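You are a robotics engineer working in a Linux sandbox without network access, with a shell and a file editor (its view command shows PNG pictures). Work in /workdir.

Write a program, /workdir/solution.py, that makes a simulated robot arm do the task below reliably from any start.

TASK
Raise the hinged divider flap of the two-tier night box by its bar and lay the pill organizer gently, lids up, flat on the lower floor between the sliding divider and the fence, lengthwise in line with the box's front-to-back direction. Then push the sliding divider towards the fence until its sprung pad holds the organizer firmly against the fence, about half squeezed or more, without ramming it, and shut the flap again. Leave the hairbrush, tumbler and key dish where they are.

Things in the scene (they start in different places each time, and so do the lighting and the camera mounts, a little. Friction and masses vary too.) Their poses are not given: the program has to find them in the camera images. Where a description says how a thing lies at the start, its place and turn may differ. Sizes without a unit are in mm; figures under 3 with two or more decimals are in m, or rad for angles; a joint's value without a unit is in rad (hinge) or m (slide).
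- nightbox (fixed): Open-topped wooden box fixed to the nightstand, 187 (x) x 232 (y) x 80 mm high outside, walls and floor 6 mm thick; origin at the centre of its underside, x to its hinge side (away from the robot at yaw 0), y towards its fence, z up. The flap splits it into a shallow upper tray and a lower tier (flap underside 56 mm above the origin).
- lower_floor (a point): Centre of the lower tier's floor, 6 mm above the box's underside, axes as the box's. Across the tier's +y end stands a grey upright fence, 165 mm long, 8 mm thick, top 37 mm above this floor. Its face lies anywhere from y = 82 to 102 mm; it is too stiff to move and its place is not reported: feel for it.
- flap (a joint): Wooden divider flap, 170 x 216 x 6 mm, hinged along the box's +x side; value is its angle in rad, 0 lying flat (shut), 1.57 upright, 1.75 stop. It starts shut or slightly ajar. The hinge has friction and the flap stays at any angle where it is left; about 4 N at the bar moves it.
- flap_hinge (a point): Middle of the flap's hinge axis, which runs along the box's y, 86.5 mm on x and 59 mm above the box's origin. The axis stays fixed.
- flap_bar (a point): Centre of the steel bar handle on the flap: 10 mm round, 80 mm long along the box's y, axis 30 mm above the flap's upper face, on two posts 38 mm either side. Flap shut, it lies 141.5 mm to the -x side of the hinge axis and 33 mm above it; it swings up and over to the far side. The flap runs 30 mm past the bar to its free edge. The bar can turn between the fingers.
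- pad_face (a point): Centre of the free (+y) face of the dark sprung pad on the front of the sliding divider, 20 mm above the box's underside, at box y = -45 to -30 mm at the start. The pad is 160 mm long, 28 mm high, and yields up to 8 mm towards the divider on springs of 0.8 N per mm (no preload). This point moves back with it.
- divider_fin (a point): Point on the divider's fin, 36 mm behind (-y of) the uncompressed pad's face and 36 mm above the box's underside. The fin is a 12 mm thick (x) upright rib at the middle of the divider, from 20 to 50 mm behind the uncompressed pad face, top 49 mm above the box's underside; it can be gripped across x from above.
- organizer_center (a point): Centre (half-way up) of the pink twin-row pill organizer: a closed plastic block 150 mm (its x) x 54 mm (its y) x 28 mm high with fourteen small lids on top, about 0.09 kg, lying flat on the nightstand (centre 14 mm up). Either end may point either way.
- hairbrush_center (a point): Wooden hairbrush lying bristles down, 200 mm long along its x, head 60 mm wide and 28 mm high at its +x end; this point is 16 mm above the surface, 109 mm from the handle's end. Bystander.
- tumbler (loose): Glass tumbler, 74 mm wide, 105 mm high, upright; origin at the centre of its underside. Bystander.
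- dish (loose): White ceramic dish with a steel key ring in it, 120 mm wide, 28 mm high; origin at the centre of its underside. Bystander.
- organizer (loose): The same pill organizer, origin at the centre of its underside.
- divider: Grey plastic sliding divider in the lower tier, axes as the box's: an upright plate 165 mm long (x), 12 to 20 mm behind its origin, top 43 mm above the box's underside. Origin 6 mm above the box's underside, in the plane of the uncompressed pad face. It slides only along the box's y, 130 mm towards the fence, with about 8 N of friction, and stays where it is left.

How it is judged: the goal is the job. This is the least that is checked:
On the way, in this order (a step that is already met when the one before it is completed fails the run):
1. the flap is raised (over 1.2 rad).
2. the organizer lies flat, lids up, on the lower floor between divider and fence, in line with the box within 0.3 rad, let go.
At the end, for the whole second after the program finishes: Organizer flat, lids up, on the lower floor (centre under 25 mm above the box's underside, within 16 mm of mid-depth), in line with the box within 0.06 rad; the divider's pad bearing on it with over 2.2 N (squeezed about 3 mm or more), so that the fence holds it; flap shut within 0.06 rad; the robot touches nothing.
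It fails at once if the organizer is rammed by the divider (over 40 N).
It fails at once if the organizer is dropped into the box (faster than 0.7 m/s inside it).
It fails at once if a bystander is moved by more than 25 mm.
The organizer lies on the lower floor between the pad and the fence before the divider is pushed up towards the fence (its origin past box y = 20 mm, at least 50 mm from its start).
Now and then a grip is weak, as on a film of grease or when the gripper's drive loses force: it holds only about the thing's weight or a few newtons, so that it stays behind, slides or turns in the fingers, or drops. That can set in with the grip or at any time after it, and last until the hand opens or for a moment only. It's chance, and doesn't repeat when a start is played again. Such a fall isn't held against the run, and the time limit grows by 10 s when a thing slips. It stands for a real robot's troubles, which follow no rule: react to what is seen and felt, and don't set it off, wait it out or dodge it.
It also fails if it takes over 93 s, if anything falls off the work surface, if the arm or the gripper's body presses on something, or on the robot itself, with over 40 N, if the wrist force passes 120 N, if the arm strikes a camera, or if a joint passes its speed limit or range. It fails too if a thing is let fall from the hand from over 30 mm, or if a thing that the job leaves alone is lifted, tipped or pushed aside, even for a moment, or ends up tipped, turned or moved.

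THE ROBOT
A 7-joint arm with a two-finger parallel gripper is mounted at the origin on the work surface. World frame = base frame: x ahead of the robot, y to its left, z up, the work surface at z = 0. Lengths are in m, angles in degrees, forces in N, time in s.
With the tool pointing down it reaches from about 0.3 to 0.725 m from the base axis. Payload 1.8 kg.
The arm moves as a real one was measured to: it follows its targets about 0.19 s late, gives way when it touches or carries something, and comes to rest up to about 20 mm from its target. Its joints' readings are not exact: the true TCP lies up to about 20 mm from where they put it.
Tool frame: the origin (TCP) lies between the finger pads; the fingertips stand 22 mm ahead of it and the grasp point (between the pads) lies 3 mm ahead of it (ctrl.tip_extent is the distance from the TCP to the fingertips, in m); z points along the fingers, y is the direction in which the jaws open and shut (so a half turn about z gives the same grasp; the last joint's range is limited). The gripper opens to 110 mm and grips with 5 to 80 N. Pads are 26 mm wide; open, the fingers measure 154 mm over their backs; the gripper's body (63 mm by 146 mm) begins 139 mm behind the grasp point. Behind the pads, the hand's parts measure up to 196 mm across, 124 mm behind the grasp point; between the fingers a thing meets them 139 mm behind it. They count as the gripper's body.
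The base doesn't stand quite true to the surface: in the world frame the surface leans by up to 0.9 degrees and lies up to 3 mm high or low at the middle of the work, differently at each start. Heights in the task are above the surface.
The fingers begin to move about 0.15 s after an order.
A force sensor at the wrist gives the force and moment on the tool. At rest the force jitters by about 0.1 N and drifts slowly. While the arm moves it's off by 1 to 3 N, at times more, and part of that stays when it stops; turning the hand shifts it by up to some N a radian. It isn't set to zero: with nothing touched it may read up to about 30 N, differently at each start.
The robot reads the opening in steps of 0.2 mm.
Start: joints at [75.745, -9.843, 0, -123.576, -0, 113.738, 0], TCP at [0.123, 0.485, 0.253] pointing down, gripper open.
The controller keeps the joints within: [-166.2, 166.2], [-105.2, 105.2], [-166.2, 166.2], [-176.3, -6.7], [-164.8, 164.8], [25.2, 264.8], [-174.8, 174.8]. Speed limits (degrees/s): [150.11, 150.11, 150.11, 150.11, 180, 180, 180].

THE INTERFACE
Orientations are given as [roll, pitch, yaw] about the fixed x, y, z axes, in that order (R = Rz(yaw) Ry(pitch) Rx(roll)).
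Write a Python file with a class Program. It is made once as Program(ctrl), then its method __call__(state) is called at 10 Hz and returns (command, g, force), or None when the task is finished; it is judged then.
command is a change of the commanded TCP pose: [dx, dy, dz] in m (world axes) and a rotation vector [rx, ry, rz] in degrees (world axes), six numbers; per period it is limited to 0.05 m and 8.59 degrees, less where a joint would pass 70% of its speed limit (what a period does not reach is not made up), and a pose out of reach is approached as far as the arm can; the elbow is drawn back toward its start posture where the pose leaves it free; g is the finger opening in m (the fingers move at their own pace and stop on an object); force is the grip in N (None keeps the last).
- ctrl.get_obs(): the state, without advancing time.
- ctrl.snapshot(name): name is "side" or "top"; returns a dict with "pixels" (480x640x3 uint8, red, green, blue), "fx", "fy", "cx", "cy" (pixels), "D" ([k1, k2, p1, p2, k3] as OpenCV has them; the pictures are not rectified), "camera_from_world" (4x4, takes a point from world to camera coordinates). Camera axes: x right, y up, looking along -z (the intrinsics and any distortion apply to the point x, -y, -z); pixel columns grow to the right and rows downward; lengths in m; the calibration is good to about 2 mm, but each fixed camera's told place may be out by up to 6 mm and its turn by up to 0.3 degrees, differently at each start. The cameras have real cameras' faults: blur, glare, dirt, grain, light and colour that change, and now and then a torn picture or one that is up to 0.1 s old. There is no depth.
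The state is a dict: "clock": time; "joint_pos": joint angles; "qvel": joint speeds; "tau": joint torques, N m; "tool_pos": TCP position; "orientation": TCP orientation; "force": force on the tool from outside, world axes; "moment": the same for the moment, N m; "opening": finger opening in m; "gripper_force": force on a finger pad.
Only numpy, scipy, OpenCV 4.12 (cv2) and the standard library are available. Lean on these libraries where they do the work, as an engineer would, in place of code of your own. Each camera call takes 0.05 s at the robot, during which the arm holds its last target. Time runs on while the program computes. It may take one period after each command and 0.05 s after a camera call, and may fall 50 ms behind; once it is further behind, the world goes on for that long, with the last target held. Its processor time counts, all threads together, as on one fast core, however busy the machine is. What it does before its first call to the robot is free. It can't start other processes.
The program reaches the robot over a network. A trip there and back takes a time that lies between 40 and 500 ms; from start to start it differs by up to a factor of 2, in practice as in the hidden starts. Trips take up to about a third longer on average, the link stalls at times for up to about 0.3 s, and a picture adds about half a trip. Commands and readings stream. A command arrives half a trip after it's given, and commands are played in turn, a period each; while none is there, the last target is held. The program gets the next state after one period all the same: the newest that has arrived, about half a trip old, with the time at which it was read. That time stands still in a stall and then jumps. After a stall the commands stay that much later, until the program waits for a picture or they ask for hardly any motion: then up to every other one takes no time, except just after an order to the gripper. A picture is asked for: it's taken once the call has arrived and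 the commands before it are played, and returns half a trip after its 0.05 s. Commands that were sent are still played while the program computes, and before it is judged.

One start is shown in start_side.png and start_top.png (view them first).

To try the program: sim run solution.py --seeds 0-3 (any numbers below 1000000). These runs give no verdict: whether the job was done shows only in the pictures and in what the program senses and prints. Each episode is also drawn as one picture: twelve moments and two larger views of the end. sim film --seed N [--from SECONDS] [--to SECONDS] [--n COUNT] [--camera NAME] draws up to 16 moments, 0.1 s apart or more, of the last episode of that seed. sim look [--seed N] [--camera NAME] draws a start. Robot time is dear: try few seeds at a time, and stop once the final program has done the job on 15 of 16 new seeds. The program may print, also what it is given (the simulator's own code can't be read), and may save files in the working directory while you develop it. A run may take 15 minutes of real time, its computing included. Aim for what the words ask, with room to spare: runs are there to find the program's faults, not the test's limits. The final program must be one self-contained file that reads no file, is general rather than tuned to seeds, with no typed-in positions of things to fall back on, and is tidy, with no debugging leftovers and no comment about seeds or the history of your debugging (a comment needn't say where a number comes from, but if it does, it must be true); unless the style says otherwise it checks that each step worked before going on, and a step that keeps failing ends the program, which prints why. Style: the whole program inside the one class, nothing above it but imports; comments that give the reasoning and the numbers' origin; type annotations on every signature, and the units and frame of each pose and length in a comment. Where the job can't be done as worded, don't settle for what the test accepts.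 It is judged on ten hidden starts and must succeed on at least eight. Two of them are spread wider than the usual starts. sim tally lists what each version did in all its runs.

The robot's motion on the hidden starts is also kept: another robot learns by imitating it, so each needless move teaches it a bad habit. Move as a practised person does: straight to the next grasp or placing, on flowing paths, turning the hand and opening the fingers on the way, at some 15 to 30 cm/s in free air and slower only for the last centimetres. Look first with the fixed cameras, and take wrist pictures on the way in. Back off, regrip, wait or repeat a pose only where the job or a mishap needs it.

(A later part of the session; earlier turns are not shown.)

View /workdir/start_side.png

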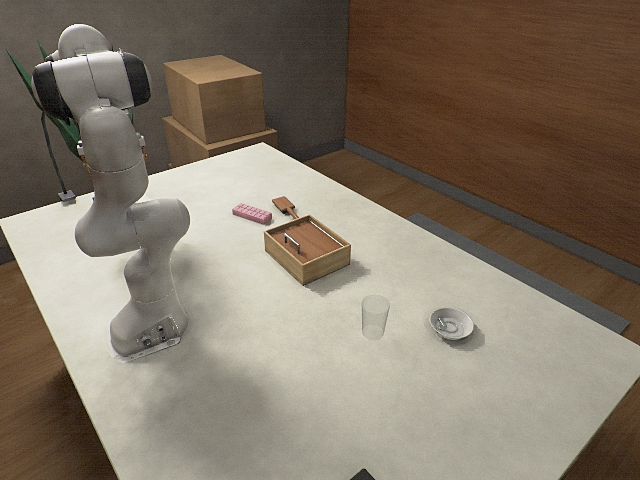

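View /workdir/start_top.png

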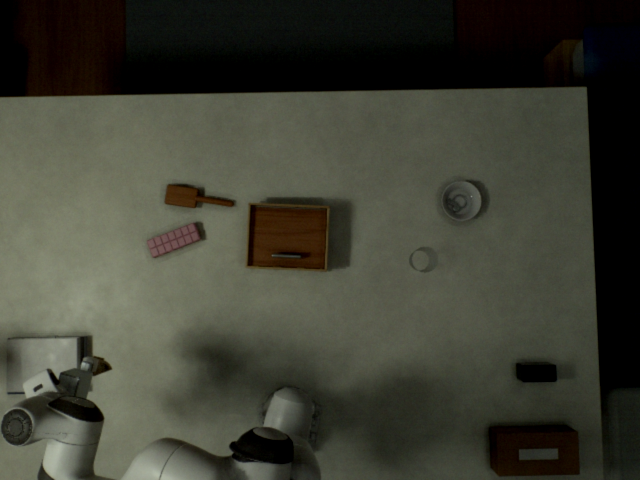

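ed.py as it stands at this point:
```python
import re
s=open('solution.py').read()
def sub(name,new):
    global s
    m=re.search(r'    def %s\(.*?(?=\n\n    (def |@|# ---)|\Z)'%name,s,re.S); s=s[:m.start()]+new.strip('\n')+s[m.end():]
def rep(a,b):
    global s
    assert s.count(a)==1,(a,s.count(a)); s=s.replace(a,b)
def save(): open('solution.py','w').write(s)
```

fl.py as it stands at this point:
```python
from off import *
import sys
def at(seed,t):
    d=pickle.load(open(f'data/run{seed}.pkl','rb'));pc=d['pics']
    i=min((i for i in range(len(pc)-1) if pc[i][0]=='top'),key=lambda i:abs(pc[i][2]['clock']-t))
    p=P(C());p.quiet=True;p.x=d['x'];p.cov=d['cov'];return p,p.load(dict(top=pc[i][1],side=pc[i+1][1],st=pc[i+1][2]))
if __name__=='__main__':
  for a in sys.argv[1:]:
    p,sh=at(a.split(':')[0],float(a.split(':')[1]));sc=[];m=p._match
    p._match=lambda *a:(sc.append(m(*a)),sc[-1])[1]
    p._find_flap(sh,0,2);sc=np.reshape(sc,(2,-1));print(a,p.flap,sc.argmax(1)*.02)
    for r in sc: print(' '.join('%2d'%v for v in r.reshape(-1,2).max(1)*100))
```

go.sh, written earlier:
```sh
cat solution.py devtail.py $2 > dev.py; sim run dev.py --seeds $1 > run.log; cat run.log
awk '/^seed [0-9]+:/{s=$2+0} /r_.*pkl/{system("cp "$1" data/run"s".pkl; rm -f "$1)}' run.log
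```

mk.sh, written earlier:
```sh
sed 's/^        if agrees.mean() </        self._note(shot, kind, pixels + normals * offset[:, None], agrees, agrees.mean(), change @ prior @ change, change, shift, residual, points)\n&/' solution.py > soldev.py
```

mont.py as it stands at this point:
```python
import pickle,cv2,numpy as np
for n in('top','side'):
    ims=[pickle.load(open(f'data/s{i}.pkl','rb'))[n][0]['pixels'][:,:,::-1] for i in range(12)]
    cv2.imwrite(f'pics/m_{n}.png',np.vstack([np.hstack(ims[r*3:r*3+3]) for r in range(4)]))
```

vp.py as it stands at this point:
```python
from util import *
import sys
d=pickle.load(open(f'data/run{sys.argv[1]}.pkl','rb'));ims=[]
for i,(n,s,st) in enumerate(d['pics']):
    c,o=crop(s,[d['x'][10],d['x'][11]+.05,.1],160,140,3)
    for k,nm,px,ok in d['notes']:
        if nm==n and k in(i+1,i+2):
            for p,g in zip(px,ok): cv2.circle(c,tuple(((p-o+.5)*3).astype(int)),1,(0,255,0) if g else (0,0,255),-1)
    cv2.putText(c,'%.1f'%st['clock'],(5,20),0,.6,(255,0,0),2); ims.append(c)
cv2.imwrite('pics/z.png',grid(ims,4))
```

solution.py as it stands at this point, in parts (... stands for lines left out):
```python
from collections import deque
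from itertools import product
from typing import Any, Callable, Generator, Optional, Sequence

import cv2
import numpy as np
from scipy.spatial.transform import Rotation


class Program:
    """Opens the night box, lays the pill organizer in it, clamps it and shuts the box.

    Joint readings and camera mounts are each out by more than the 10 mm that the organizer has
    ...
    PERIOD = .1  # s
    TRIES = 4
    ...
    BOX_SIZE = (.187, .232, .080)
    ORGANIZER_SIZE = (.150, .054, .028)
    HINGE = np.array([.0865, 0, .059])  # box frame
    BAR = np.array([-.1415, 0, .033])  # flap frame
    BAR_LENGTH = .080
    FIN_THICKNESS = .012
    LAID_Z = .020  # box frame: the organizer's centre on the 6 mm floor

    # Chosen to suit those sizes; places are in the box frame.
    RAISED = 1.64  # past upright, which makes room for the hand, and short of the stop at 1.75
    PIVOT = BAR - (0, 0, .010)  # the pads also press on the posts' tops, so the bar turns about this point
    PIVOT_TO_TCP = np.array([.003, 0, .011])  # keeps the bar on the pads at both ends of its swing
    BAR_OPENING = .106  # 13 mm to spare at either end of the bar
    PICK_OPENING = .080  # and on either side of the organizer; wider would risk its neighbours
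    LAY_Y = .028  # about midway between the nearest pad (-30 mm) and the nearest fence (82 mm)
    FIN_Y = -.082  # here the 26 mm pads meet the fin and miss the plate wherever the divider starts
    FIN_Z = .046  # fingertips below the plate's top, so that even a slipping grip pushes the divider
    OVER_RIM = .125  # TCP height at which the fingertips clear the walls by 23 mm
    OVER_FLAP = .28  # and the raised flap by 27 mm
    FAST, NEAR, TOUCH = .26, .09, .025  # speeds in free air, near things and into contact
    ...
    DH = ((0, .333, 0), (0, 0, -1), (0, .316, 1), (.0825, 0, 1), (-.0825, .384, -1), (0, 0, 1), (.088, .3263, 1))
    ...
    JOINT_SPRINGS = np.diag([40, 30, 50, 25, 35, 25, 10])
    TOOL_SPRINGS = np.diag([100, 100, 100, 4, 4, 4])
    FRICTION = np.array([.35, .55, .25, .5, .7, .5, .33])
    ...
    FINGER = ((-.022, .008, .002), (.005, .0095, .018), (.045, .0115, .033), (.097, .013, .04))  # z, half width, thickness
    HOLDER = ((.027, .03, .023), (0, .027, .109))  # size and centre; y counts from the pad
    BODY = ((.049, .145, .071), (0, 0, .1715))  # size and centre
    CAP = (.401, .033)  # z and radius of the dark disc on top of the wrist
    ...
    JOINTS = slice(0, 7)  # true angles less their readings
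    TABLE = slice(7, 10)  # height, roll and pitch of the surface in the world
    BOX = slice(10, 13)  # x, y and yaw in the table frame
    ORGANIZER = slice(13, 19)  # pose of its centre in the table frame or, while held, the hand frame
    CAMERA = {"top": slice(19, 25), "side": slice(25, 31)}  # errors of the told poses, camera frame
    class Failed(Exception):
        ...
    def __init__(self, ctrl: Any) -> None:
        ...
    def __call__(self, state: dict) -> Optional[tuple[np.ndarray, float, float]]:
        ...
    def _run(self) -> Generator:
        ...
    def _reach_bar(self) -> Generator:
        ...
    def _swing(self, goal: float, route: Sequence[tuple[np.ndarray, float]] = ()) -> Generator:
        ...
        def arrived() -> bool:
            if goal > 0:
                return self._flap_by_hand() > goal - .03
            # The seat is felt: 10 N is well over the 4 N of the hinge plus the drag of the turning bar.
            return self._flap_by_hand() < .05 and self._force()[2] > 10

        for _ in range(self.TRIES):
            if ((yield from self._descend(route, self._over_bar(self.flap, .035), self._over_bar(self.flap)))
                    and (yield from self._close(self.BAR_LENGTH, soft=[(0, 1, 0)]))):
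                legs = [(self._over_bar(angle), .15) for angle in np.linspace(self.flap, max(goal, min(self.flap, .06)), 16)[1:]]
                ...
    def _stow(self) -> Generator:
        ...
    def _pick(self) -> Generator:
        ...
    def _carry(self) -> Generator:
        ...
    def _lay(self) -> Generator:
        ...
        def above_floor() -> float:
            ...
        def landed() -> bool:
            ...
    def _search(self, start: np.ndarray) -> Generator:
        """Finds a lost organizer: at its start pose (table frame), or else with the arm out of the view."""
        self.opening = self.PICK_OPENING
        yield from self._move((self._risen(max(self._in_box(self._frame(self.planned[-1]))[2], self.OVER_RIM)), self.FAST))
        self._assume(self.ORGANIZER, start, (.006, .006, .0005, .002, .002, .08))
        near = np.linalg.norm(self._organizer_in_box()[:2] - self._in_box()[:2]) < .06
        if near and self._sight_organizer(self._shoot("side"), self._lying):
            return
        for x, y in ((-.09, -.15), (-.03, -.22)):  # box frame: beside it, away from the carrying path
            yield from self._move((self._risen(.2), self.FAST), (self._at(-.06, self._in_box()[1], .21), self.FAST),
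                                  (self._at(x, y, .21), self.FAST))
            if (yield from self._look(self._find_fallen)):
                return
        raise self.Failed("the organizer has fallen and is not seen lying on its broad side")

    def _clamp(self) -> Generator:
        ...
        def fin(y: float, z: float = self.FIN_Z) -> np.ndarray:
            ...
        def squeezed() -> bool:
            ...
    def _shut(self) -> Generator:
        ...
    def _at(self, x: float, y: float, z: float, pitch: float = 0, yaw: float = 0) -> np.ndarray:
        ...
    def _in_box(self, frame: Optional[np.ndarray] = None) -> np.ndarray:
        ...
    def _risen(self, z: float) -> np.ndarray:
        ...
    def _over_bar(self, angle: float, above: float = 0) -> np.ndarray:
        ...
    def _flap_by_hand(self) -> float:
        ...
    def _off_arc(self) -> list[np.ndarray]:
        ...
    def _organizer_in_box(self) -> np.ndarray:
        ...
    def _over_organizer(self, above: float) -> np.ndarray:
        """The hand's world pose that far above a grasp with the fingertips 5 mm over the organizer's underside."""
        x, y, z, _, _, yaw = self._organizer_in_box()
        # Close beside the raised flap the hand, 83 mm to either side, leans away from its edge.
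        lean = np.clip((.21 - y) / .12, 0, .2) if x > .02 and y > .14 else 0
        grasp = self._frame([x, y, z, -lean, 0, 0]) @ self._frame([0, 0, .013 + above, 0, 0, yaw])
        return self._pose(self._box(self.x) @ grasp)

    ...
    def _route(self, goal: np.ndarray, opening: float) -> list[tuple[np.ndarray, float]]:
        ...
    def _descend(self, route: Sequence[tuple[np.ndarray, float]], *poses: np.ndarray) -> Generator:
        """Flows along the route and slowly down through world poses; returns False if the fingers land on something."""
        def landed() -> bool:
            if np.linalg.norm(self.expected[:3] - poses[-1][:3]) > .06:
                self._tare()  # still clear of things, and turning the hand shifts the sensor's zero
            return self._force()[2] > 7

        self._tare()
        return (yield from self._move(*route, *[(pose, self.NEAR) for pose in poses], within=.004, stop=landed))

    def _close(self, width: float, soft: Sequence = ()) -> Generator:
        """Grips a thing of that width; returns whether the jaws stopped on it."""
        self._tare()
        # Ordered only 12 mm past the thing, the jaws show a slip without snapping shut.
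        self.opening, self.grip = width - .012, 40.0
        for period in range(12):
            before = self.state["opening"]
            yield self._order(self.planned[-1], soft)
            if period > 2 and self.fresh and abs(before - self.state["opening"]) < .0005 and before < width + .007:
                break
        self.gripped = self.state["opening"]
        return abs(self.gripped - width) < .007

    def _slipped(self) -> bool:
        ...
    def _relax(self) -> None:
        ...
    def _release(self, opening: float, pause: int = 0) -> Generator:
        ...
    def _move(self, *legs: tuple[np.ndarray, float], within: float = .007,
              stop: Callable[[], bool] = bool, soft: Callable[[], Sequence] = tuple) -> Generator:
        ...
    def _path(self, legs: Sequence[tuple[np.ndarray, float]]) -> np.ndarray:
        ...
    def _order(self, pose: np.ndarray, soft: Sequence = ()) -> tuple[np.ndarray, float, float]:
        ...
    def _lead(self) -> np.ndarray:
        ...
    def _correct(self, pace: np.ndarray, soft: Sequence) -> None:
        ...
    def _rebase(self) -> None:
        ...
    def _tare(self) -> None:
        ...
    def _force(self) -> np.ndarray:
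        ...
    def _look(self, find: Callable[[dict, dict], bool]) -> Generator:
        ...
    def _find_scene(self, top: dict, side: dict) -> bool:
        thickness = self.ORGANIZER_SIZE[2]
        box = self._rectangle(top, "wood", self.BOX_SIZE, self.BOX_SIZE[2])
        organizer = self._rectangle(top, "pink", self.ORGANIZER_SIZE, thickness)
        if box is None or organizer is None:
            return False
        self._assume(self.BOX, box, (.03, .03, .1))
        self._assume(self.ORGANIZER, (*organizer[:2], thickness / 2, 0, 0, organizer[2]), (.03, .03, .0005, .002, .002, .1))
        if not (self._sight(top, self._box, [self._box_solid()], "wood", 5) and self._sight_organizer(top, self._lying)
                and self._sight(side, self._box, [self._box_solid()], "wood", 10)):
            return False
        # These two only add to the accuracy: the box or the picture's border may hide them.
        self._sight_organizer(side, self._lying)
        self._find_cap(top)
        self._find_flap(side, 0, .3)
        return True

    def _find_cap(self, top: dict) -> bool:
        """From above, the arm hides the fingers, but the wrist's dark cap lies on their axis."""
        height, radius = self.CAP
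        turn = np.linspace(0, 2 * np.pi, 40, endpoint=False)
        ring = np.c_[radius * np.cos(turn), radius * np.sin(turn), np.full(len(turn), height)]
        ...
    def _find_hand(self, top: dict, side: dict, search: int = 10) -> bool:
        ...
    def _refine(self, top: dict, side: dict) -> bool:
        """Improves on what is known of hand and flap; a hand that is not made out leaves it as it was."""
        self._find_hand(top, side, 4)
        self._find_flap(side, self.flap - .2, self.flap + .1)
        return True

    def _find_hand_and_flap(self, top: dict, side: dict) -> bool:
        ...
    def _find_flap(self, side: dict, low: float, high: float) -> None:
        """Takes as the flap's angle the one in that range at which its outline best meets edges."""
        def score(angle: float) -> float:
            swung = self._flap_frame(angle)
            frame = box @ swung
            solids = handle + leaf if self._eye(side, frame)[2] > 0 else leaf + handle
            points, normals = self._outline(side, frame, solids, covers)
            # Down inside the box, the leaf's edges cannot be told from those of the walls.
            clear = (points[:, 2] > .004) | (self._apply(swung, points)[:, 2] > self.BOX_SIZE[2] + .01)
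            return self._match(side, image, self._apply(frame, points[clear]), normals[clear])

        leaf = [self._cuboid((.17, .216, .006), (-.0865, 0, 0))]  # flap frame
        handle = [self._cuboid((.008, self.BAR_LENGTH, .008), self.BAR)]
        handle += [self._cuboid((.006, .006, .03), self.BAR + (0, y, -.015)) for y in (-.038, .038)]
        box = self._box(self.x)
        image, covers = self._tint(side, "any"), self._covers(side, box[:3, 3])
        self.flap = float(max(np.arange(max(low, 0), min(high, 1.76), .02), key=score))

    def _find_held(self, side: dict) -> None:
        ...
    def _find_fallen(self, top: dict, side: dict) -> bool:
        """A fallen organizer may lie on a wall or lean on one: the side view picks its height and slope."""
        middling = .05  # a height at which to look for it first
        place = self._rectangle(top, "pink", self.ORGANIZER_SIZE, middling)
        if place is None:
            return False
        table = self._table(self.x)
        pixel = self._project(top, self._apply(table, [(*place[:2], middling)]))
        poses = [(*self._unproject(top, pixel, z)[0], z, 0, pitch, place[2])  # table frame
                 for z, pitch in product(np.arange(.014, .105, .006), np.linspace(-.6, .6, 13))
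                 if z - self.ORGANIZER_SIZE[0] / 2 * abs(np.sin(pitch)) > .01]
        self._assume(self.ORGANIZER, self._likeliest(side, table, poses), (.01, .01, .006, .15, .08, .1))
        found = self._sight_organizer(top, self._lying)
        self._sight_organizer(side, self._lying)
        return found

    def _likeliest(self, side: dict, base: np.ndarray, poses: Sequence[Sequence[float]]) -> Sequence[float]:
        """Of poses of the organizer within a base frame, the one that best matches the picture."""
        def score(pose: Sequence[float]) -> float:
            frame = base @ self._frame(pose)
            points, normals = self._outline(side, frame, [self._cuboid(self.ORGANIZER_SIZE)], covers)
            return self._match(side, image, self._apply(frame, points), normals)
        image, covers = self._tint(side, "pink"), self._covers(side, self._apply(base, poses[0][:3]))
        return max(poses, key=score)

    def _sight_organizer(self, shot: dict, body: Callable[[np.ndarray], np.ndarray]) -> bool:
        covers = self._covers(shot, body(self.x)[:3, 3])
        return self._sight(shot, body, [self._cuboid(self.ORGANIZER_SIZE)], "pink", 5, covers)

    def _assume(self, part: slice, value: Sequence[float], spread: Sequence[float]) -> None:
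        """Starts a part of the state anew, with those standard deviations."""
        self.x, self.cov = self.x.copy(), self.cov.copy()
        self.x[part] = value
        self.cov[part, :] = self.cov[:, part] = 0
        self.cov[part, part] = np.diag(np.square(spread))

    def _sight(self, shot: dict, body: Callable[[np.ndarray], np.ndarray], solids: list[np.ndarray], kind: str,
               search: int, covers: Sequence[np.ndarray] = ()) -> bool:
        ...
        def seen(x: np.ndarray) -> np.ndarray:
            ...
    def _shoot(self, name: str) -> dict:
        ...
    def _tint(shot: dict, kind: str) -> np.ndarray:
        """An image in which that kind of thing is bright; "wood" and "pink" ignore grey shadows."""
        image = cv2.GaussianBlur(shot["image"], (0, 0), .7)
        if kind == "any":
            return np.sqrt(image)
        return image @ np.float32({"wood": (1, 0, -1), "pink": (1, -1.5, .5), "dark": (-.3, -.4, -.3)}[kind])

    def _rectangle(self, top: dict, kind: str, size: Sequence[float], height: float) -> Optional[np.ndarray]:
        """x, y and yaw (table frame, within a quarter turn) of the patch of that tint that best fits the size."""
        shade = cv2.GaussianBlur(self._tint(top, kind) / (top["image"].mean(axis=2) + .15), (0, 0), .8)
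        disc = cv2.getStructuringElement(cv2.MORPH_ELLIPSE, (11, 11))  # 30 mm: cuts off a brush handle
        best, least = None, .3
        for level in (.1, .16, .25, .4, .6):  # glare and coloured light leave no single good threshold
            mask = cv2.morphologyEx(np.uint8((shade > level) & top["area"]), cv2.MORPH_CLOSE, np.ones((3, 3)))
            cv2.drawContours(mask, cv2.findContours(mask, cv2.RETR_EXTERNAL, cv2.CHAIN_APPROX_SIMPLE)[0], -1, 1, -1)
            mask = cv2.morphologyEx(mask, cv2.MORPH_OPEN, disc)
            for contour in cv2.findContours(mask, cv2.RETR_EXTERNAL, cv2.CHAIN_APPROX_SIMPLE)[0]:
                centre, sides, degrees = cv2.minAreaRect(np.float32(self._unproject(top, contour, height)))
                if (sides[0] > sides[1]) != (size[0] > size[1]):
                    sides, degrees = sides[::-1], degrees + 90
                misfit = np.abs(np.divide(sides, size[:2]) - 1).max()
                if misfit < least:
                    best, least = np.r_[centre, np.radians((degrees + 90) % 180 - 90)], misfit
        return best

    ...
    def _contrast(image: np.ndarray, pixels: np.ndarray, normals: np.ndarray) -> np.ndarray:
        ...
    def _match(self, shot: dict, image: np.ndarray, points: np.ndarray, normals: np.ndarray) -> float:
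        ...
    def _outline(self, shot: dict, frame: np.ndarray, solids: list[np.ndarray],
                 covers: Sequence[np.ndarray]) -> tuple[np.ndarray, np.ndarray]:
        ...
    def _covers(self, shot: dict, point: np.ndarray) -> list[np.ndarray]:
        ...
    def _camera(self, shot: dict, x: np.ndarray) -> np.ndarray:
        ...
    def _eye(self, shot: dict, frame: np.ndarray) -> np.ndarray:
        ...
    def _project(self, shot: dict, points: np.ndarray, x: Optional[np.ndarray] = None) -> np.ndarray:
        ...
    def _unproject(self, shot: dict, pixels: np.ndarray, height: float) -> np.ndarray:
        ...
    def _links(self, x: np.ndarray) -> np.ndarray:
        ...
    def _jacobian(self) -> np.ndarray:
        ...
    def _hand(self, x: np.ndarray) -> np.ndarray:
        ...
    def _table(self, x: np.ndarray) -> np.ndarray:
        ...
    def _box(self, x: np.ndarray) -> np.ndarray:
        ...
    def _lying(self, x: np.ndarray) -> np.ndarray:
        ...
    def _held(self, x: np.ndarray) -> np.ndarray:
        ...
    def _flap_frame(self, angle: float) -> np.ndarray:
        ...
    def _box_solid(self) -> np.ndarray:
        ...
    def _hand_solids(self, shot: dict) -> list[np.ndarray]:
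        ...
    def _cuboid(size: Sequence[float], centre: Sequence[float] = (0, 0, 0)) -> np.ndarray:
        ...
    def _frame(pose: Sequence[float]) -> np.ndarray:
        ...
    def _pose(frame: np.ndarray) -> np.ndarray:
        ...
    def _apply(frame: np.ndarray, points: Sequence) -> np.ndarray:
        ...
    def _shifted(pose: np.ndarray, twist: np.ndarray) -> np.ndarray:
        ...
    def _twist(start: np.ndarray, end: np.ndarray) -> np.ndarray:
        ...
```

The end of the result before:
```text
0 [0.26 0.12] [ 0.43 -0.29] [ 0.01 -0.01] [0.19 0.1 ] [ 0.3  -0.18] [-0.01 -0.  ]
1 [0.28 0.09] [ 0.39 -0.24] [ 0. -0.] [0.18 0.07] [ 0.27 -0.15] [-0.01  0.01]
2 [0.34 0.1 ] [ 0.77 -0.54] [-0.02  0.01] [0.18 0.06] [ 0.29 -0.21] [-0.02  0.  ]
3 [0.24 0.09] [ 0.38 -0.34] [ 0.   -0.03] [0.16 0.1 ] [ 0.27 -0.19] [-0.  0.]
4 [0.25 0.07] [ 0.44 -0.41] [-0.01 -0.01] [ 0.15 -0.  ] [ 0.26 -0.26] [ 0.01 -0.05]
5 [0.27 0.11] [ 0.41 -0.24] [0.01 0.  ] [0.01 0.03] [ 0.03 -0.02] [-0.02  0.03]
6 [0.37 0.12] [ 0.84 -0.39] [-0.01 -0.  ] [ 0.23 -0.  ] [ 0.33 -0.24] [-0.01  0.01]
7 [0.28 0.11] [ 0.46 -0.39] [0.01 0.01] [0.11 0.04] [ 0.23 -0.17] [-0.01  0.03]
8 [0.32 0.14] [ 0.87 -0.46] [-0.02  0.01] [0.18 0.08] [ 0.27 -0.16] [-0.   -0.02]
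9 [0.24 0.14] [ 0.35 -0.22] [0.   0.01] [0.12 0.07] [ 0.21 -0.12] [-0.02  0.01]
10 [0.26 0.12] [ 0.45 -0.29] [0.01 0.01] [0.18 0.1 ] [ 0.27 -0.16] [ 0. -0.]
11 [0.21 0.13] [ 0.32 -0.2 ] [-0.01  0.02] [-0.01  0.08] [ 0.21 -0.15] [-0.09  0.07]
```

```bash
cd /workdir; python3 - <<'E'
from ed import *
rep('"pink": (1, -1.5, .5)','"pink": (.55, -1.55, 1)')
rep('''        """An image in which that kind of thing is bright; "wood" and "pink" ignore grey shadows."""''',
'''        """An image in which that kind of thing is bright.

        The weights for wood and pink sum to zero, so grey shadows vanish. Those for pink also cancel
        wood, whose blue was measured to lie under its green by at least half as much as its red lies over it.
        """'''.replace("at least half as much as its red lies over it","about half or more of its red's excess"))
rep("(.1, .16, .25, .4, .6)","(.07, .11, .16, .25, .4, .6)")
rep("fingertips 5 mm over","fingertips 8 mm over");rep(".013 + above",".016 + above")
rep('''        return (yield from self._move(*route, *[(pose, self.NEAR) for pose in poses], within=.004, stop=landed))''',
'''        if (yield from self._move(*route, *[(pose, self.NEAR) for pose in poses], within=.004, stop=landed)):
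            return True
        self._relax()
        return self.expected[2] < poses[-1][2] + .008  # deep enough to grip all the same''')
rep("return abs(self.gripped - width) < .007","return abs(self.gripped - width) < .0045  # the pads were seen to give by up to 2.5 mm")
rep('''                legs = [(self._over_bar(angle), .15)''','''                self._feel_bar()
                legs = [(self._over_bar(angle), .15)''')
rep('''    def _assume(self''','''    def _feel_bar(self) -> None:
        """Updates the filter from the grip on the bar's ends, which centres the hand on the box to about 1.5 mm."""
        def aside(x: np.ndarray) -> float:
            return (np.linalg.inv(self._box(x)) @ self._hand(x))[1, 3]

        error = aside(self.x)
        slope = np.array([aside(self.x + 1e-5 * unit) - error for unit in np.eye(len(self.x))]) / 1e-5
        gain = self.cov @ slope / (slope @ self.cov @ slope + .0015 ** 2)
        self.x, self.cov = self.x - gain * error, self.cov - np.outer(gain, slope @ self.cov)
        self._rebase()

    def _assume(self''')
rep("self.flap - .2, self.flap + .1","self.flap - .7, self.flap + .15")
rep("((-.09, -.15), (-.03, -.22)):  # box frame: beside it, away from the carrying path","((-.02, -.23), (-.14, -.30)):  # box frame: beside it, away from the carrying path")
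save()
E
bash mk.sh; cat > st3.py <<'E'
from fl import *
for i in range(12):
    d=pickle.load(open(f'data/s{i}.pkl','rb'));o=[]
    for k in range(3):
        p=P(C());p.quiet=k>0;sh=p.load(dict(top=d['top'][k],side=d['side'][k],st=d['st']));n=len(P.ims)
        o+=[p._find_scene(*sh),p._organizer_in_box()[[0,1,5]]*[1e3,1e3,57.3],p.flap]
        if k==0: P.ims[n:]=[P.ims[n+1]]
    print('R',i,*o)
for s,t in((9,21),(10,21),(8,27)):
    p,sh=at(s,t);p.quiet=False;print('R',p._find_fallen(*sh),p._organizer_in_box()*1e3)
for s in (1,2,3,4,0):
    d=pickle.load(open(f'data/run{s}.pkl','rb'));n,im,st=d['pics'][6+(s==0)];p=P(C());p.x=d['x'];p.cov=d['cov']
    sh=p.load(dict(top=im,side=im,st=st));p._assume(p.ORGANIZER,(0,0,-.013,0,0,0),(.006,.0005,.005,.01,.15,.01))
    print('R',p._sight_organizer(sh[1],p._held),p.x[p.ORGANIZER]*1e3,p.last[0])
cv2.imwrite('pics/z.png',grid(P.ims,6))
E
python3 st3.py | grep ^R
```

View /workdir/pics/z.png

```text
R 0 True [ 44.4 462.7  75.4] 0.02 True [ 44.3 462.8  75.4] 0.02 True [ 44.4 462.9  75.4] 0.04
R 1 True [ 30.9 268.4 -88.5] 0.04 True [ 30.8 268.4 -88.3] 0.04 True [ 30.8 268.3 -88.4] 0.04
R 2 True [-98.8 280.5 -29.2] 0.08 True [-98.7 280.2 -29. ] 0.06 True [-98.6 280.6 -29.2] 0.06
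R 3 True [-47.6 334.2  37.2] 0.14 True [-47.6 334.3  37.2] 0.14 True [-47.7 334.2  37.3] 0.14
R 4 True [-74.5 268.7 -88.2] 0.12 True [-74.2 269.  -88.3] 0.12 True [-75.  269.  -87.9] 0.12
R 5 True [ 20.2 227.6 -43.4] 0.02 True [ 20.2 227.6 -43.5] 0.02 True [ 20.2 227.7 -43.4] 0.02
R 6 True [-139.5  358.2  -58.1] 0.02 True [-139.3  358.1  -58.1] 0.02 True [-138.9  357.7  -58.3] 0.02
R 7 True [108.9 344.4  19.8] 0.02 True [108.7 344.5  19.9] 0.02 True [109.1 344.3  19.8] 0.02
R 8 True [ 80.6 348.4 -67.4] 0.04 True [ 80.7 348.3 -67.4] 0.04 True [ 80.7 348.4 -67.4] 0.04
R 9 True [ 15.  292.7  38.7] 0.14 True [ 15.1 292.5  38.4] 0.14 True [ 15.  292.8  38.4] 0.14
R 10 True [  8.  358.4  -6.1] 0.12 True [  7.8 358.5  -6.1] 0.12 True [  7.8 358.4  -6. ] 0.12
R 11 True [-21.6 382.7  64.1] 0.04 True [-21.7 382.5  64.2] 0.04 True [-21.6 382.6  64.1] 0.04
R True [ -6.1  10.4  17.8  58.6   4.2 -21.1]
R True [   4.3   -4.3   17.7   -8.9   12.3 -111.7]
R True [  34.2  261.1   12.8   46.8    6.9 -672.2]
R True [  2.7  -0.  -16.   -0.2  -2.9  -0.2] 0.975
R True [  1.7  -0.  -12.2  -1.7  -0.3   0.1] 0.9230769230769231
R True [  1.2  -0.  -14.2   0.7   1.    0.6] 0.9777777777777777
R True [  2.3  -0.  -15.5   2.1 -19.    1.3] 0.673469387755102
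R True [  0.3   0.   -8.7  -1.2 -10.1  -0.3] 0.9259259259259259
```

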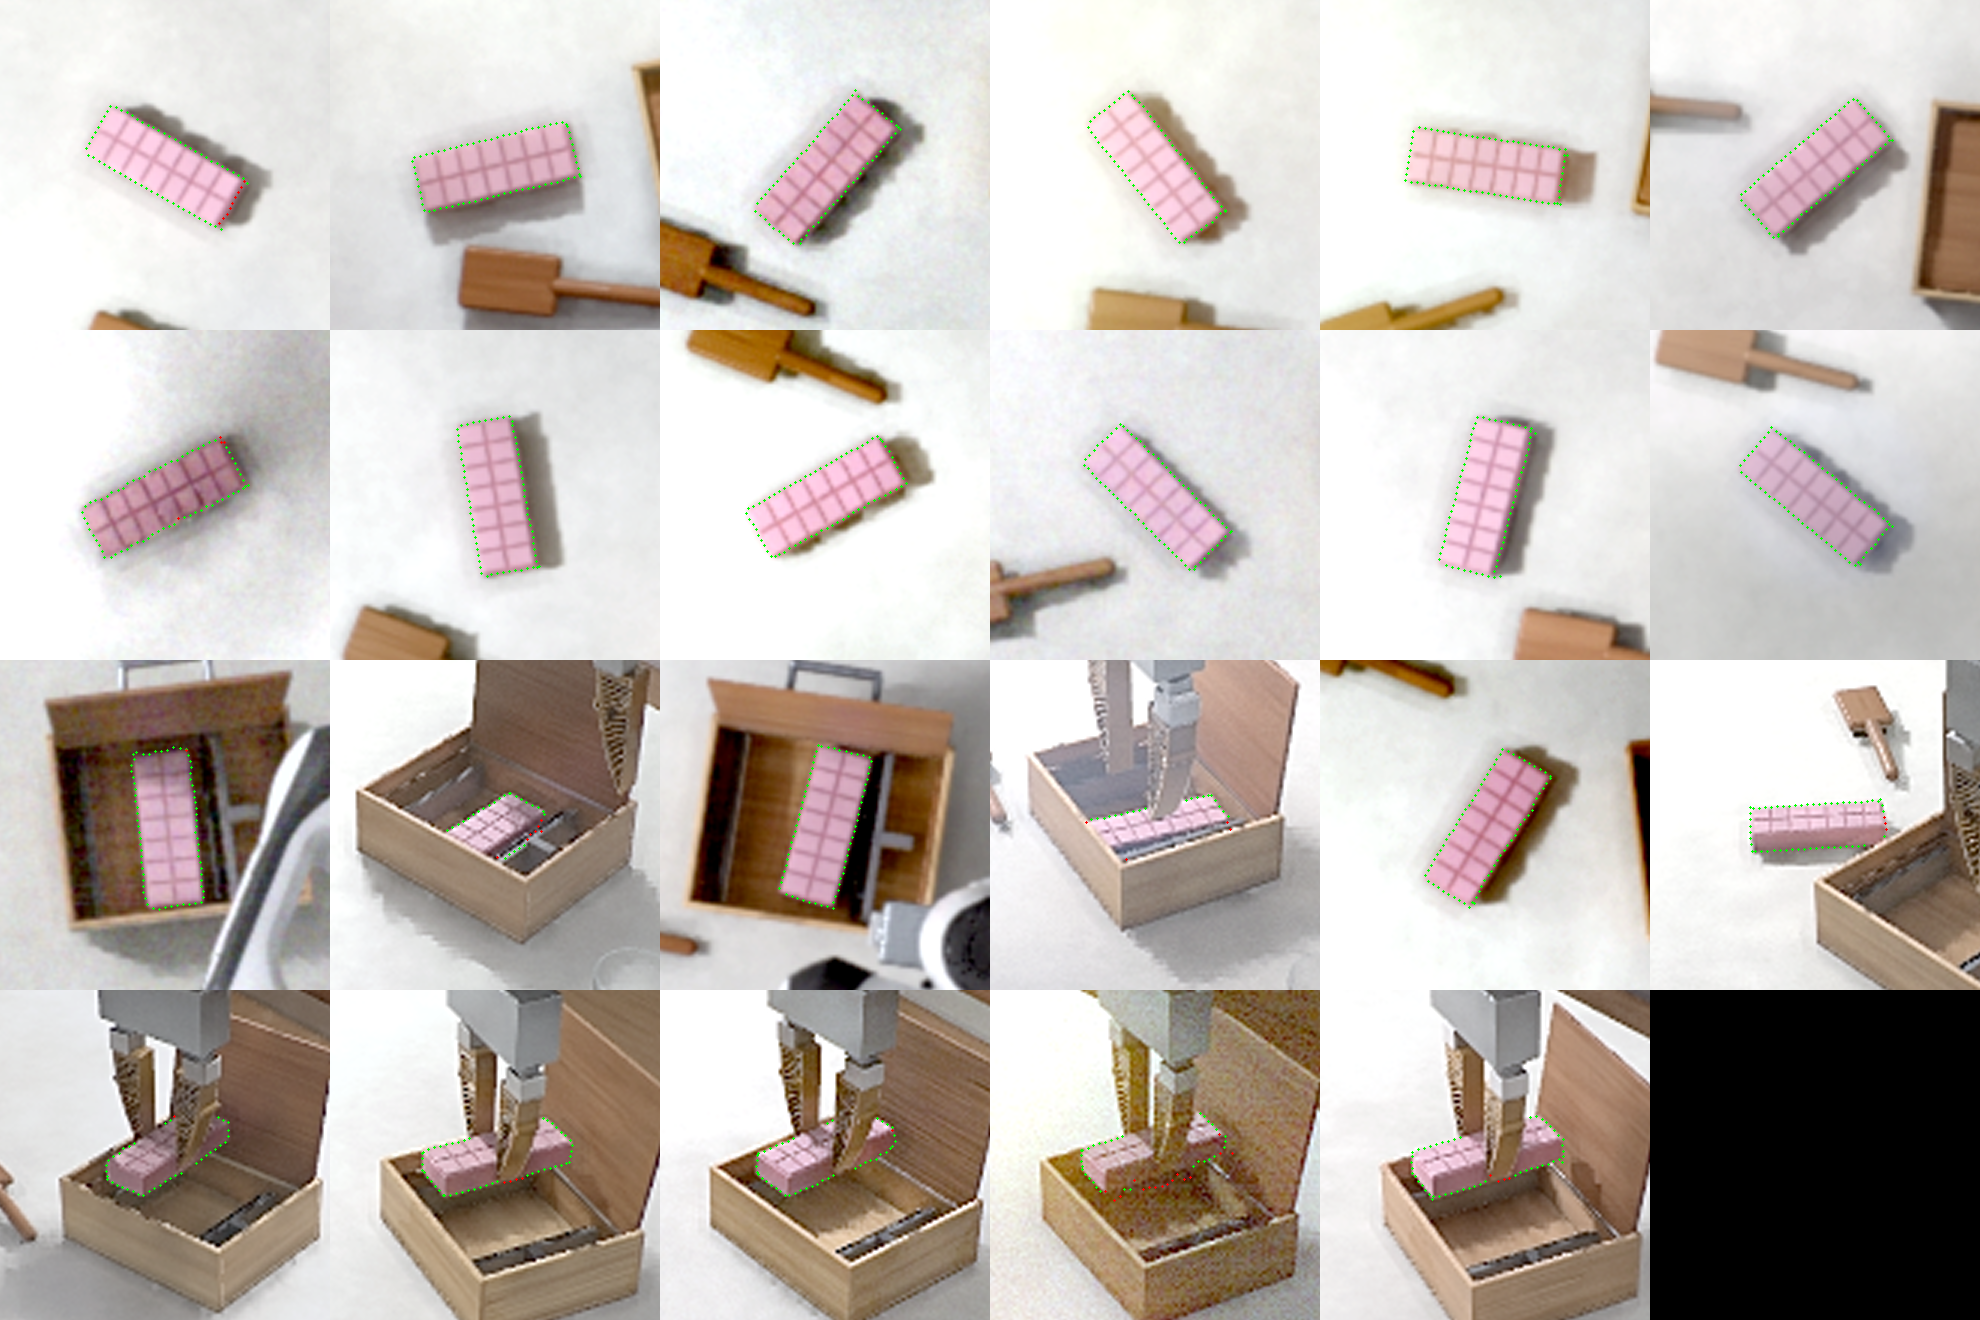

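```bash
cd /workdir; python3 - <<'E'
from ed import *
rep("from scipy.spatial","from scipy.ndimage import gaussian_filter1d, map_coordinates\nfrom scipy.spatial")
rep('''        self.flap = float(max(np.arange(max(low, 0), min(high, 1.76), .02), key=score))''','''        angles = np.arange(max(low, 0) - .06, min(high, 1.8), .02)
        # The bar's highlight and its shaded side each give a peak; smoothing finds their middle.
        scores = gaussian_filter1d([score(angle) for angle in angles], 1.5, output=float)
        self.flap = float(np.clip(angles[scores.argmax()], 0, 1.75))''')
rep('''        self._sight_organizer(side, self._lying)
        return found
''','''        self._sight_organizer(side, self._lying)
        return found and self._groove(top) > .03

    def _groove(self, top: dict) -> float:
        """By what share the upper face is darker along its middle, as it is between the two rows of lids."""
        face = [(x, y, self.ORGANIZER_SIZE[2] / 2) for y, x in product(np.linspace(-.016, .016, 17), np.linspace(-.06, .06, 30))]
        pixels = self._project(top, self._apply(self._lying(self.x), face))
        across = map_coordinates(top["image"].mean(axis=2), pixels.T[::-1], order=1).reshape(17, -1).mean(axis=1)
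        return 1 - across[5:12].min() / min(across[:5].max(), across[12:].max())
''')
rep("is not seen lying on its broad side","is not seen lying lids up")
save()
E
bash mk.sh; sed -i 's/,p.flap\]/,round(p.flap,2),round(p._groove(sh[0]),2)]/; s/p._organizer_in_box()\*1e3)/p._groove(sh[0]))/' st3.py; python3 st3.py | grep ^R
```

```text
R 0 True [ 44.4 462.7  75.4] 0.02 0.15 True [ 44.3 462.8  75.4] 0.02 0.15 True [ 44.4 462.9  75.4] 0.02 0.15
R 1 True [ 30.9 268.4 -88.5] 0.04 0.18 True [ 30.8 268.4 -88.3] 0.04 0.18 True [ 30.8 268.3 -88.4] 0.04 0.18
R 2 True [-98.8 280.5 -29.2] 0.08 0.22 True [-98.7 280.2 -29. ] 0.08 0.23 True [-98.6 280.6 -29.2] 0.08 0.22
R 3 True [-47.6 334.2  37.2] 0.12 0.15 True [-47.6 334.3  37.2] 0.12 0.15 True [-47.7 334.2  37.3] 0.12 0.15
R 4 True [-74.5 268.7 -88.2] 0.14 0.17 True [-74.2 269.  -88.3] 0.12 0.17 True [-75.  269.  -87.9] 0.12 0.17
R 5 True [ 20.2 227.6 -43.4] 0.02 0.15 True [ 20.2 227.6 -43.5] 0.02 0.15 True [ 20.2 227.7 -43.4] 0.02 0.15
R 6 True [-139.5  358.2  -58.1] 0.02 0.22 True [-139.3  358.1  -58.1] 0.02 0.2 True [-138.9  357.7  -58.3] 0.02 0.23
R 7 True [108.9 344.4  19.8] 0.02 0.17 True [108.7 344.5  19.9] 0.02 0.17 True [109.1 344.3  19.8] 0.02 0.17
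R 8 True [ 80.6 348.4 -67.4] 0.04 0.19 True [ 80.7 348.3 -67.4] 0.04 0.19 True [ 80.7 348.4 -67.4] 0.04 0.19
R 9 True [ 15.  292.7  38.7] 0.12 0.13 True [ 15.1 292.5  38.4] 0.12 0.13 True [ 15.  292.8  38.4] 0.12 0.13
R 10 True [  8.  358.4  -6.1] 0.12 0.18 True [  7.8 358.5  -6.1] 0.12 0.18 True [  7.8 358.4  -6. ] 0.12 0.18
R 11 True [-21.6 382.7  64.1] 0.04 0.12 True [-21.7 382.5  64.2] 0.04 0.12 True [-21.6 382.6  64.1] 0.04 0.11
R True 0.12774968
R True 0.18093765
R True 0.23189586
R True [  2.7  -0.  -16.   -0.2  -2.9  -0.2] 0.975
R True [  1.7  -0.  -12.2  -1.7  -0.3   0.1] 0.9230769230769231
R True [  1.2  -0.  -14.2   0.7   1.    0.6] 0.9777777777777777
R True [  2.3  -0.  -15.5   2.1 -19.    1.3] 0.673469387755102
R True [  0.3   0.   -8.7  -1.2 -10.1  -0.3] 0.9259259259259259
```

```bash
cd /workdir; sed -i 's/_groove(top) > .03/_groove(top) > .06  # half of the least seen with the lids up/; s/np.array(\[.003, 0, .011\])/np.array([.003, 0, .009])/' solution.py; sed -i 's/h\[1\]<.19,2/h[1]<.25,2/' t_f.py; bash go.sh 9-10 t_f.py | grep -vE "t=0\.[23]|drawn"; bash go.sh 20-25 | grep -vE "t=0\.[23].*share (1|0.[6-9])|drawn|pkl"
```

```text
seed 9: ran (36.4 s, 0.44 s of it while the program computed)
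  peaks (forces smoothed over 0.04 s; joint_speed as a share of its limit): {'wrist_N': 18.01, 'joint_speed': 0.42}
  printed:
       t=4.5 top dark share 1.00 sur 3.9 [-1  3] [-5.   3.3 -2.1]
       t=4.5 side any share 0.75 sur 4.1 [-3  1] [-7.7  7.  -3.3]
      t=6.3 close 0.08 True err [-2. -1. -2. -1.  6. -2.] F [-1.3 -0.4  0.9] g 40 flap 0.12
      t=8.4 relax _swing [122.  -1. 209.  -1. -56.   1.] F [-3.8  0.6  2. ] flap 1.63 open 80.2 
       t=11.8 top dark share 0.97 sur 5.3 [ 1 -1] [ 0.3 -0.1  0.1]
       t=11.8 side any share 0.75 sur 0.6 [0 0] [-0.   0.7 -0.1]
      t=13.5 close 0.054 True err [-2.  1. -3.  5.  3.  1.] F [-1.   0.6  2.4] g 40 flap 1.67
      FAULT t=15.4 [-12.  69. 125.   7.   0. -10.]
    The organizer was missed or has slipped; looking for it.
       t=18.7 top pink share 0.89 sur 0.3 [-1  1] [-0.  0.  0.]
       t=18.7 side pink share 0.67 sur 0.7 [0 1] [-0.  -0.   0.1]
      t=23.2 close 0.012 True err [-0.  0. -5.  2.  4. 10.] F [-0.8  0.6 -0.9] g 40 flap 1.67
      t=25.7 relax _clamp [    1.   -15.    42.     6.    -4. -1573.] F [ -0.  -15.   -0.9] flap 1.67 open 9.6 
      t=30.7 close 0.08 True err [ 1. -1. -7. -6.  2.  3.] F [ 1.7  0.9 -1.6] g 40 flap 1.67
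      t=33.2 relax _swing [-48.  -1.  90.  10.  -6. -12.] F [ 1.7 -0.1 14. ] flap 0.00 open 80.4 
    Done: the organizer is clamped and the flap is shut.
    [-0.0045  0.0055  0.0036 -0.0038  0.0187 -0.0232  0.0105 -0.0002 -0.0031  0.0007  0.579  -0.1289  0.1373]
    /workdir/data/r_8474178.pkl
seed 10: ran (40.89 s, 0.89 s of it while the program computed)
  peaks (forces smoothed over 0.04 s; joint_speed as a share of its limit): {'wrist_N': 45.68, 'joint_speed': 0.29}
  printed:
       t=4.2 top dark share 0.97 sur 2.9 [0 3] [-3.4  1.1 -0.3]
       t=4.2 side any share 0.71 sur 5.8 [-3  1] [-11.4   0.7  -1. ]
      t=5.9 close 0.08 True err [-2. -0. -2. -3.  5. -1.] F [-0.1 -2.2 -0. ] g 40 flap 0.12
      t=7.9 relax _swing [121.  -4. 210.   7.  -8.  -7.] F [-3.4 -0.1  2.7] flap 1.63 open 80.2 
       t=11.3 top dark share 0.90 sur 4.4 [1 1] [-2.2  1.2 -2.4]
       t=11.3 side any share 0.77 sur 2.4 [-1  0] [-1.2  0.5 -0.2]
      t=13.0 close 0.054 True err [-1.  1. -4. -7. -0. -1.] F [-0.3  0.2  0.2] g 40 flap 1.67
      FAULT t=14.3 [  5. 230. 129.  -5.  11. -43.]
    The organizer was missed or has slipped; looking for it.
       t=18.0 top pink share 0.98 sur 0.2 [1 0] [-0.  -0.   0.1]
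       t=21.1 top dark share 0.95 sur 7.3 [-1  0] [ 0.1  0.1 -0. ]
       t=21.1 side any share 0.70 sur 0.8 [0 0] [-0.4 -0.1  0.3]
      t=22.7 close 0.054 False err [-2.  1. -1.  1.  6. -3.] F [-1.7 -4.6  2.5] g 40 flap 1.67
      t=22.7 relax _pick [-12. 138.  34. -12.   5. -27.] F [-1.7 -4.6  2.5] flap 1.67 open 58.6 
    The organizer was missed or has slipped; looking for it.
       t=27.3 top pink share 0.98 sur 0.5 [2 0] [-0.  -0.   0.1]
       t=30.3 top dark share 0.90 sur 7.9 [-1  0] [ 0.1  0.1 -0.1]
       t=30.3 side any share 0.66 sur 0.5 [0 0] [-0.3 -0.2  0.1]
      t=32.0 close 0.054 True err [-1.  3.  2.  1.  1.  6.] F [-3.  -4.   5.6] g 40 flap 1.67
    The organizer was missed or has slipped; looking for it.
    Stopped: the organizer has fallen and is not seen lying lids up.
    [ 0.0001  0.0027  0.0017 -0.0059  0.0155 -0.03    0.019   0.0002  0.0034  0.003   0.4995 -0.0403 -0.1751]
    /workdir/data/r_4393154.pkl
2 run
seed 20: ran (34.78 s, 0.25 s of it while the program computed)
  peaks (forces smoothed over 0.04 s; joint_speed as a share of its limit): {'wrist_N': 17.44, 'joint_speed': 0.37}
  printed:
       t=0.2 top dark share 0.50 sur 0.3 [0 0] [-2.5 -2.7 -2.8]
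       t=4.4 top dark share 0.93 sur 0.8 [2 1] [ 0.6 -3.1  3.5]
       t=4.4 side any share 0.76 sur 5.0 [-3  2] [-12.2   3.4  -4.7]
      t=6.1 close 0.08 True err [-2.  0. -2.  0.  6. -1.] F [-1.  -2.2 -0.9] g 40 flap 0.08
      t=8.1 relax _swing [119.  -3. 209.  -1.  -5.  -4.] F [-2.7  0.6  2. ] flap 1.62 open 80.2 
       t=11.3 top dark share 0.90 sur 1.3 [ 0 -1] [ 0.6 -0.8  0.8]
       t=11.3 side any share 0.66 sur 2.7 [-1  0] [-0.7  1.2 -1.3]
      t=13.0 close 0.054 True err [-2.  1. -2. -2.  5. -2.] F [-0.   0.4  0.4] g 40 flap 1.68
       t=15.5 side pink share 0.92 sur 1.3 [0 0] [0.  0.1 0.1]
      t=17.3 relax _lay [-4. 28. 33. -0. -1. -1.] F [-0.8  0.6  4.4] flap 1.68 open 51.8 [-2. 28. 21. -1. -2.  2.]
      t=21.1 close 0.012 True err [-2. -0. -3. -6. -2.  2.] F [-1.4  0.7  3.1] g 40 flap 1.68
      t=24.1 relax _clamp [   -1.     9.    42.     5.    -3. -1576.] F [ -0.6 -16.3  -0.6] flap 1.68 open 9.8 
      t=29.0 close 0.08 True err [ 1.  1. -5.  4. -1. -1.] F [-1.5 -2.1 -2.5] g 40 flap 1.68
      t=31.7 relax _swing [-48.  -1.  85.   3.   3.  -5.] F [-3.7  2.1 21.6] flap 0.00 open 80.6 
    Done: the organizer is clamped and the flap is shut.
    [-0.0006  0.0028  0.001  -0.0008  0.0152 -0.0322  0.0139  0.0017 -0.0092 -0.0106  0.4895 -0.1629  0.0123]
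seed 21: ran (34.92 s, 0.23 s of it while the program computed)
  peaks (forces smoothed over 0.04 s; joint_speed as a share of its limit): {'wrist_N': 18.09, 'joint_speed': 0.36}
  printed:
       t=4.1 top dark share 1.00 sur 1.0 [-1  1] [-1.9  1.1 -0.9]
       t=4.1 side any share 0.77 sur 3.7 [-2  1] [-8.7 -2.1 -1.8]
      t=5.8 close 0.08 True err [-2. -0. -2. -3.  4. -1.] F [ 0.5 -3.  -0.5] g 40 flap 0.10
      t=7.8 relax _swing [121.  -4. 209.   8.  -9.  -5.] F [-2.7 -0.2  2.3] flap 1.63 open 79.9 
       t=11.0 top dark share 0.95 sur 3.4 [ 1 -1] [-0.1 -0.  -0.2]
       t=11.0 side any share 0.66 sur 1.4 [0 0] [-0.5 -0.1  0.1]
      t=12.8 close 0.054 True err [-2. -1. -2. -4.  3.  3.] F [-0.   0.4  0.5] g 40 flap 1.67
       t=14.9 side pink share 0.61 sur 0.3 [0 0] [-0. -0. -0.]
      t=16.9 relax _lay [-1. 27. 29. -1. -3. -1.] F [-0.1 -0.6  3.4] flap 1.67 open 53.5 [-1. 27. 14. -1. 33. -1.]
      t=20.8 close 0.012 True err [-2. -2. -3. -6. -0.  5.] F [-1.5 -0.3  2.9] g 40 flap 1.67
      t=24.0 relax _clamp [   -1.    13.    42.    -5.    -8. -1574.] F [ -0.3 -16.8   0. ] flap 1.67 open 9.6 
      t=28.9 close 0.08 True err [ 0.  0. -5.  1.  1.  0.] F [-1.5 -1.1 -1.9] g 40 flap 1.67
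      t=31.8 relax _swing [-51.  -1.  86.  -4.   4.   5.] F [-3.  -0.1 15.1] flap 0.00 open 78.2 
    Done: the organizer is clamped and the flap is shut.
    [-0.0065  0.0072  0.0043 -0.0005  0.0161 -0.0255  0.013   0.0008 -0.0008  0.0038  0.4762 -0.0368 -0.2049]
seed 22: ran (38.08 s, 0.25 s of it while the program computed)
  peaks (forces smoothed over 0.04 s; joint_speed as a share of its limit): {'wrist_N': 16.4, 'joint_speed': 0.35}
  printed:
       t=4.7 top dark share 1.00 sur 1.5 [1 3] [-2.3 -1.8  3.1]
       t=4.7 side any share 0.68 sur 6.2 [-3  1] [-10.3   4.2  -1.4]
      t=6.9 close 0.08 True err [-0.  2.  1. -0.  4.  9.] F [-0.9 -1.3  1.2] g 40 flap 0.04
      t=9.3 relax _swing [123.  -6. 210.   2.   1.  -8.] F [-2.6  0.3  1.7] flap 1.64 open 80.2 
       t=14.1 top dark share 0.93 sur 6.8 [1 1] [-2.7  2.  -1.8]
       t=14.1 side any share 0.76 sur 2.1 [0 1] [-1.1  0.3 -1.6]
      t=15.8 close 0.054 True err [ 0.  1. -3. -6. -1.  2.] F [-0.6 -0.4  2.5] g 40 flap 1.74
       t=19.1 side pink share 0.92 sur 0.6 [0 0] [0. 0. 0.]
      t=20.8 relax _lay [-2. 28. 35. -0. -1. -2.] F [-0.9  0.5  3.4] flap 1.74 open 51.8 [-2. 28. 22.  1. 18. -3.]
      t=24.6 close 0.012 True err [-0.  1. -4. -5.  0.  7.] F [-1.4  1.2  1.7] g 40 flap 1.74
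      t=27.6 relax _clamp [   -2.     9.    41.     7.    -5. -1576.] F [ -1.  -15.5  -1.8] flap 1.74 open 10.1 
      t=32.5 close 0.08 True err [ 1. -0. -6.  0.  1.  1.] F [-1.3  0.4 -1.1] g 40 flap 1.74
      t=35.1 relax _swing [-48.  -2.  90.  -2.  -6. -10.] F [-0.8  0.6 11.5] flap 0.00 open 80.4 
    Done: the organizer is clamped and the flap is shut.
    [-0.0011  0.0047 -0.0008 -0.0025  0.0141 -0.0229  0.0067 -0.0016 -0.0002  0.0022  0.5043 -0.2256  0.0745]
seed 23: ran (38.07 s, 0.25 s of it while the program computed)
  peaks (forces smoothed over 0.04 s; joint_speed as a share of its limit): {'wrist_N': 17.9, 'joint_speed': 0.35}
  printed:
       t=4.6 top dark share 1.00 sur 2.1 [0 3] [-2.9 -0.6  1. ]
       t=4.6 side any share 0.74 sur 2.7 [-1  0] [-5.1  0.8  0. ]
      t=6.4 close 0.08 True err [-2. -2. -2. -3.  6. -3.] F [-0.4 -0.7  1.1] g 40 flap 0.08
      t=8.6 relax _swing [119.  -5. 210.   4. -22.  -1.] F [-2.6 -0.4  2.9] flap 1.61 open 80.2 
       t=12.8 top dark share 0.90 sur 2.0 [1 0] [-1.5  0.6 -1.3]
       t=12.8 side any share 0.74 sur 5.9 [-1  1] [-2.4  1.7 -2.2]
      t=15.2 close 0.054 True err [ 0.  1. -4.  1. -1.  5.] F [ 0.5 -0.4 -1.5] g 40 flap 1.67
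       t=18.3 side pink share 0.96 sur 1.5 [-1  0] [-0.1  0.   0. ]
      t=20.0 relax _lay [ 1. 27. 31. -1.  0. -2.] F [-0.7  0.2  3.3] flap 1.67 open 51.8 [-2. 28. 21. -1. -1. -3.]
      t=24.5 close 0.012 True err [ 0. -0. -4.  0.  3.  0.] F [-1.7 -0.  -1.4] g 40 flap 1.67
      t=27.2 relax _clamp [   -1.    -4.    42.     4.     0. -1575.] F [ -1.2 -16.7   0. ] flap 1.67 open 9.8 
      t=32.1 close 0.08 True err [ 1.  1. -6.  9. -0. -1.] F [ 0.2 -0.8 -2.4] g 40 flap 1.67
      t=34.8 relax _swing [-50.  -1.  87.  -6.   4.  -7.] F [-2.4  0.6 10.6] flap 0.00 open 80.6 
    Done: the organizer is clamped and the flap is shut.
    [-0.0045  0.0066  0.0022 -0.0082  0.0219 -0.0158  0.0039 -0.0004 -0.0075 -0.0043  0.5435 -0.1517 -0.196 ]
seed 24: ran (36.29 s, 0.3 s of it while the program computed)
  peaks (forces smoothed over 0.04 s; joint_speed as a share of its limit): {'wrist_N': 23.4, 'joint_speed': 0.34}
  printed:
       t=4.0 top dark share 0.97 sur 2.2 [-1  2] [-3.3  2.7 -2.1]
       t=4.0 side any share 0.71 sur 5.3 [-2  2] [-11.9  -0.8  -3.7]
      t=5.8 close 0.08 True err [-3. -0. -2. -1.  3.  7.] F [ 0.1 -0.6 -0.7] g 40 flap 0.06
      t=7.9 relax _swing [120.  -5. 209.   1.  -9.  -5.] F [-3.3 -0.5  2.2] flap 1.62 open 80.2 
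       t=11.6 top dark share 0.95 sur 2.0 [1 1] [-1.5  1.  -2.2]
       t=11.6 side any share 0.71 sur 2.9 [-1  0] [-1.4  0.8 -0.2]
      t=13.3 close 0.054 True err [-0. -1. -3. -5. -5.  1.] F [-0.1  0.2  0.5] g 40 flap 1.68
       t=16.4 side pink share 0.89 sur 1.0 [ 1 -1] [0.1 0.  0. ]
      t=18.1 relax _lay [-5. 28. 32. -1.  2. -0.] F [-2.9  0.6 10.3] flap 1.68 open 51.8 [-2. 28. 21. -1.  6. -0.]
      t=22.2 close 0.012 True err [-3. -1. -1. -9. -2. -0.] F [-1.7  0.6  3.4] g 40 flap 1.68
      t=25.2 relax _clamp [   -2.     2.    44.     6.    -5. -1573.] F [ -0.7 -17.2  -0.8] flap 1.68 open 9.8 
      t=30.0 close 0.08 True err [ 1. -1. -1. -2. 11.  5.] F [ 0.1 -0.7 -1. ] g 40 flap 1.68
      t=32.5 relax _swing [-49.  -0.  85.  -0. -22. -11.] F [-1.6  1.2 20.8] flap 0.00 open 80.6 
    Done: the organizer is clamped and the flap is shut.
    [-0.0006  0.0081  0.0029 -0.0089  0.0119 -0.0183  0.0141 -0.0002  0.0103 -0.0132  0.4761 -0.0192  0.0043]
seed 25: ran (35.77 s, 0.23 s of it while the program computed)
  peaks (forces smoothed over 0.04 s; joint_speed as a share of its limit): {'wrist_N': 17.85, 'joint_speed': 0.35}
  printed:
       t=0.3 top dark share 0.50 sur 2.8 [ 3 -1] [ -4.6 -12.7  -9.3]
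       t=4.4 top dark share 1.00 sur 0.9 [0 1] [-2.3  1.1 -1. ]
       t=4.4 side any share 0.72 sur 6.7 [-1 -2] [-2.4  3.1  5.4]
      t=6.3 close 0.08 True err [-2. -1. -2. -2.  5. -3.] F [-0.7 -0.4  1.4] g 40 flap 0.04
      t=8.4 relax _swing [120.  -3. 211.   4. -31.   5.] F [-3.3  0.5  3.3] flap 1.62 open 80.2 
       t=11.9 top dark share 1.00 sur 0.7 [0 0] [-0.4  0.3 -0.3]
       t=11.9 side any share 0.73 sur 4.6 [-1  0] [-1.1  1.4 -0.4]
      t=13.6 close 0.054 True err [-3.  1. -3. -1.  5. -3.] F [-0.1 -0.   0.4] g 40 flap 1.66
       t=16.0 side pink share 0.88 sur 1.4 [0 0] [0. 0. 0.]
      t=17.8 relax _lay [-4. 28. 33. -0. -1. -2.] F [-0.7 -0.1  3.8] flap 1.66 open 51.8 [-2. 28. 21. -1. 18. -2.]
      t=22.3 close 0.012 True err [ 0. -0. -4.  1.  3.  3.] F [ 0.2 -0.3 -1.2] g 40 flap 1.66
      t=25.1 relax _clamp [   -0.    -0.    41.     2.     0. -1578.] F [ -0.7 -15.9   0.3] flap 1.66 open 9.8 
      t=30.0 close 0.08 True err [ 2. -0. -6.  5. -1.  0.] F [ 0.4  0.4 -1.9] g 40 flap 1.66
      t=32.6 relax _swing [-49.  -1.  90.  -8.   2.  -7.] F [-0.8  1.  10.5] flap 0.00 open 80.4 
    Done: the organizer is clamped and the flap is shut.
    [-0.0008 -0.0047  0.0034 -0.0153  0.0161 -0.0242  0.0193  0.0001 -0.0029 -0.0035  0.562  -0.1076 -0.0657]
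6 run
```

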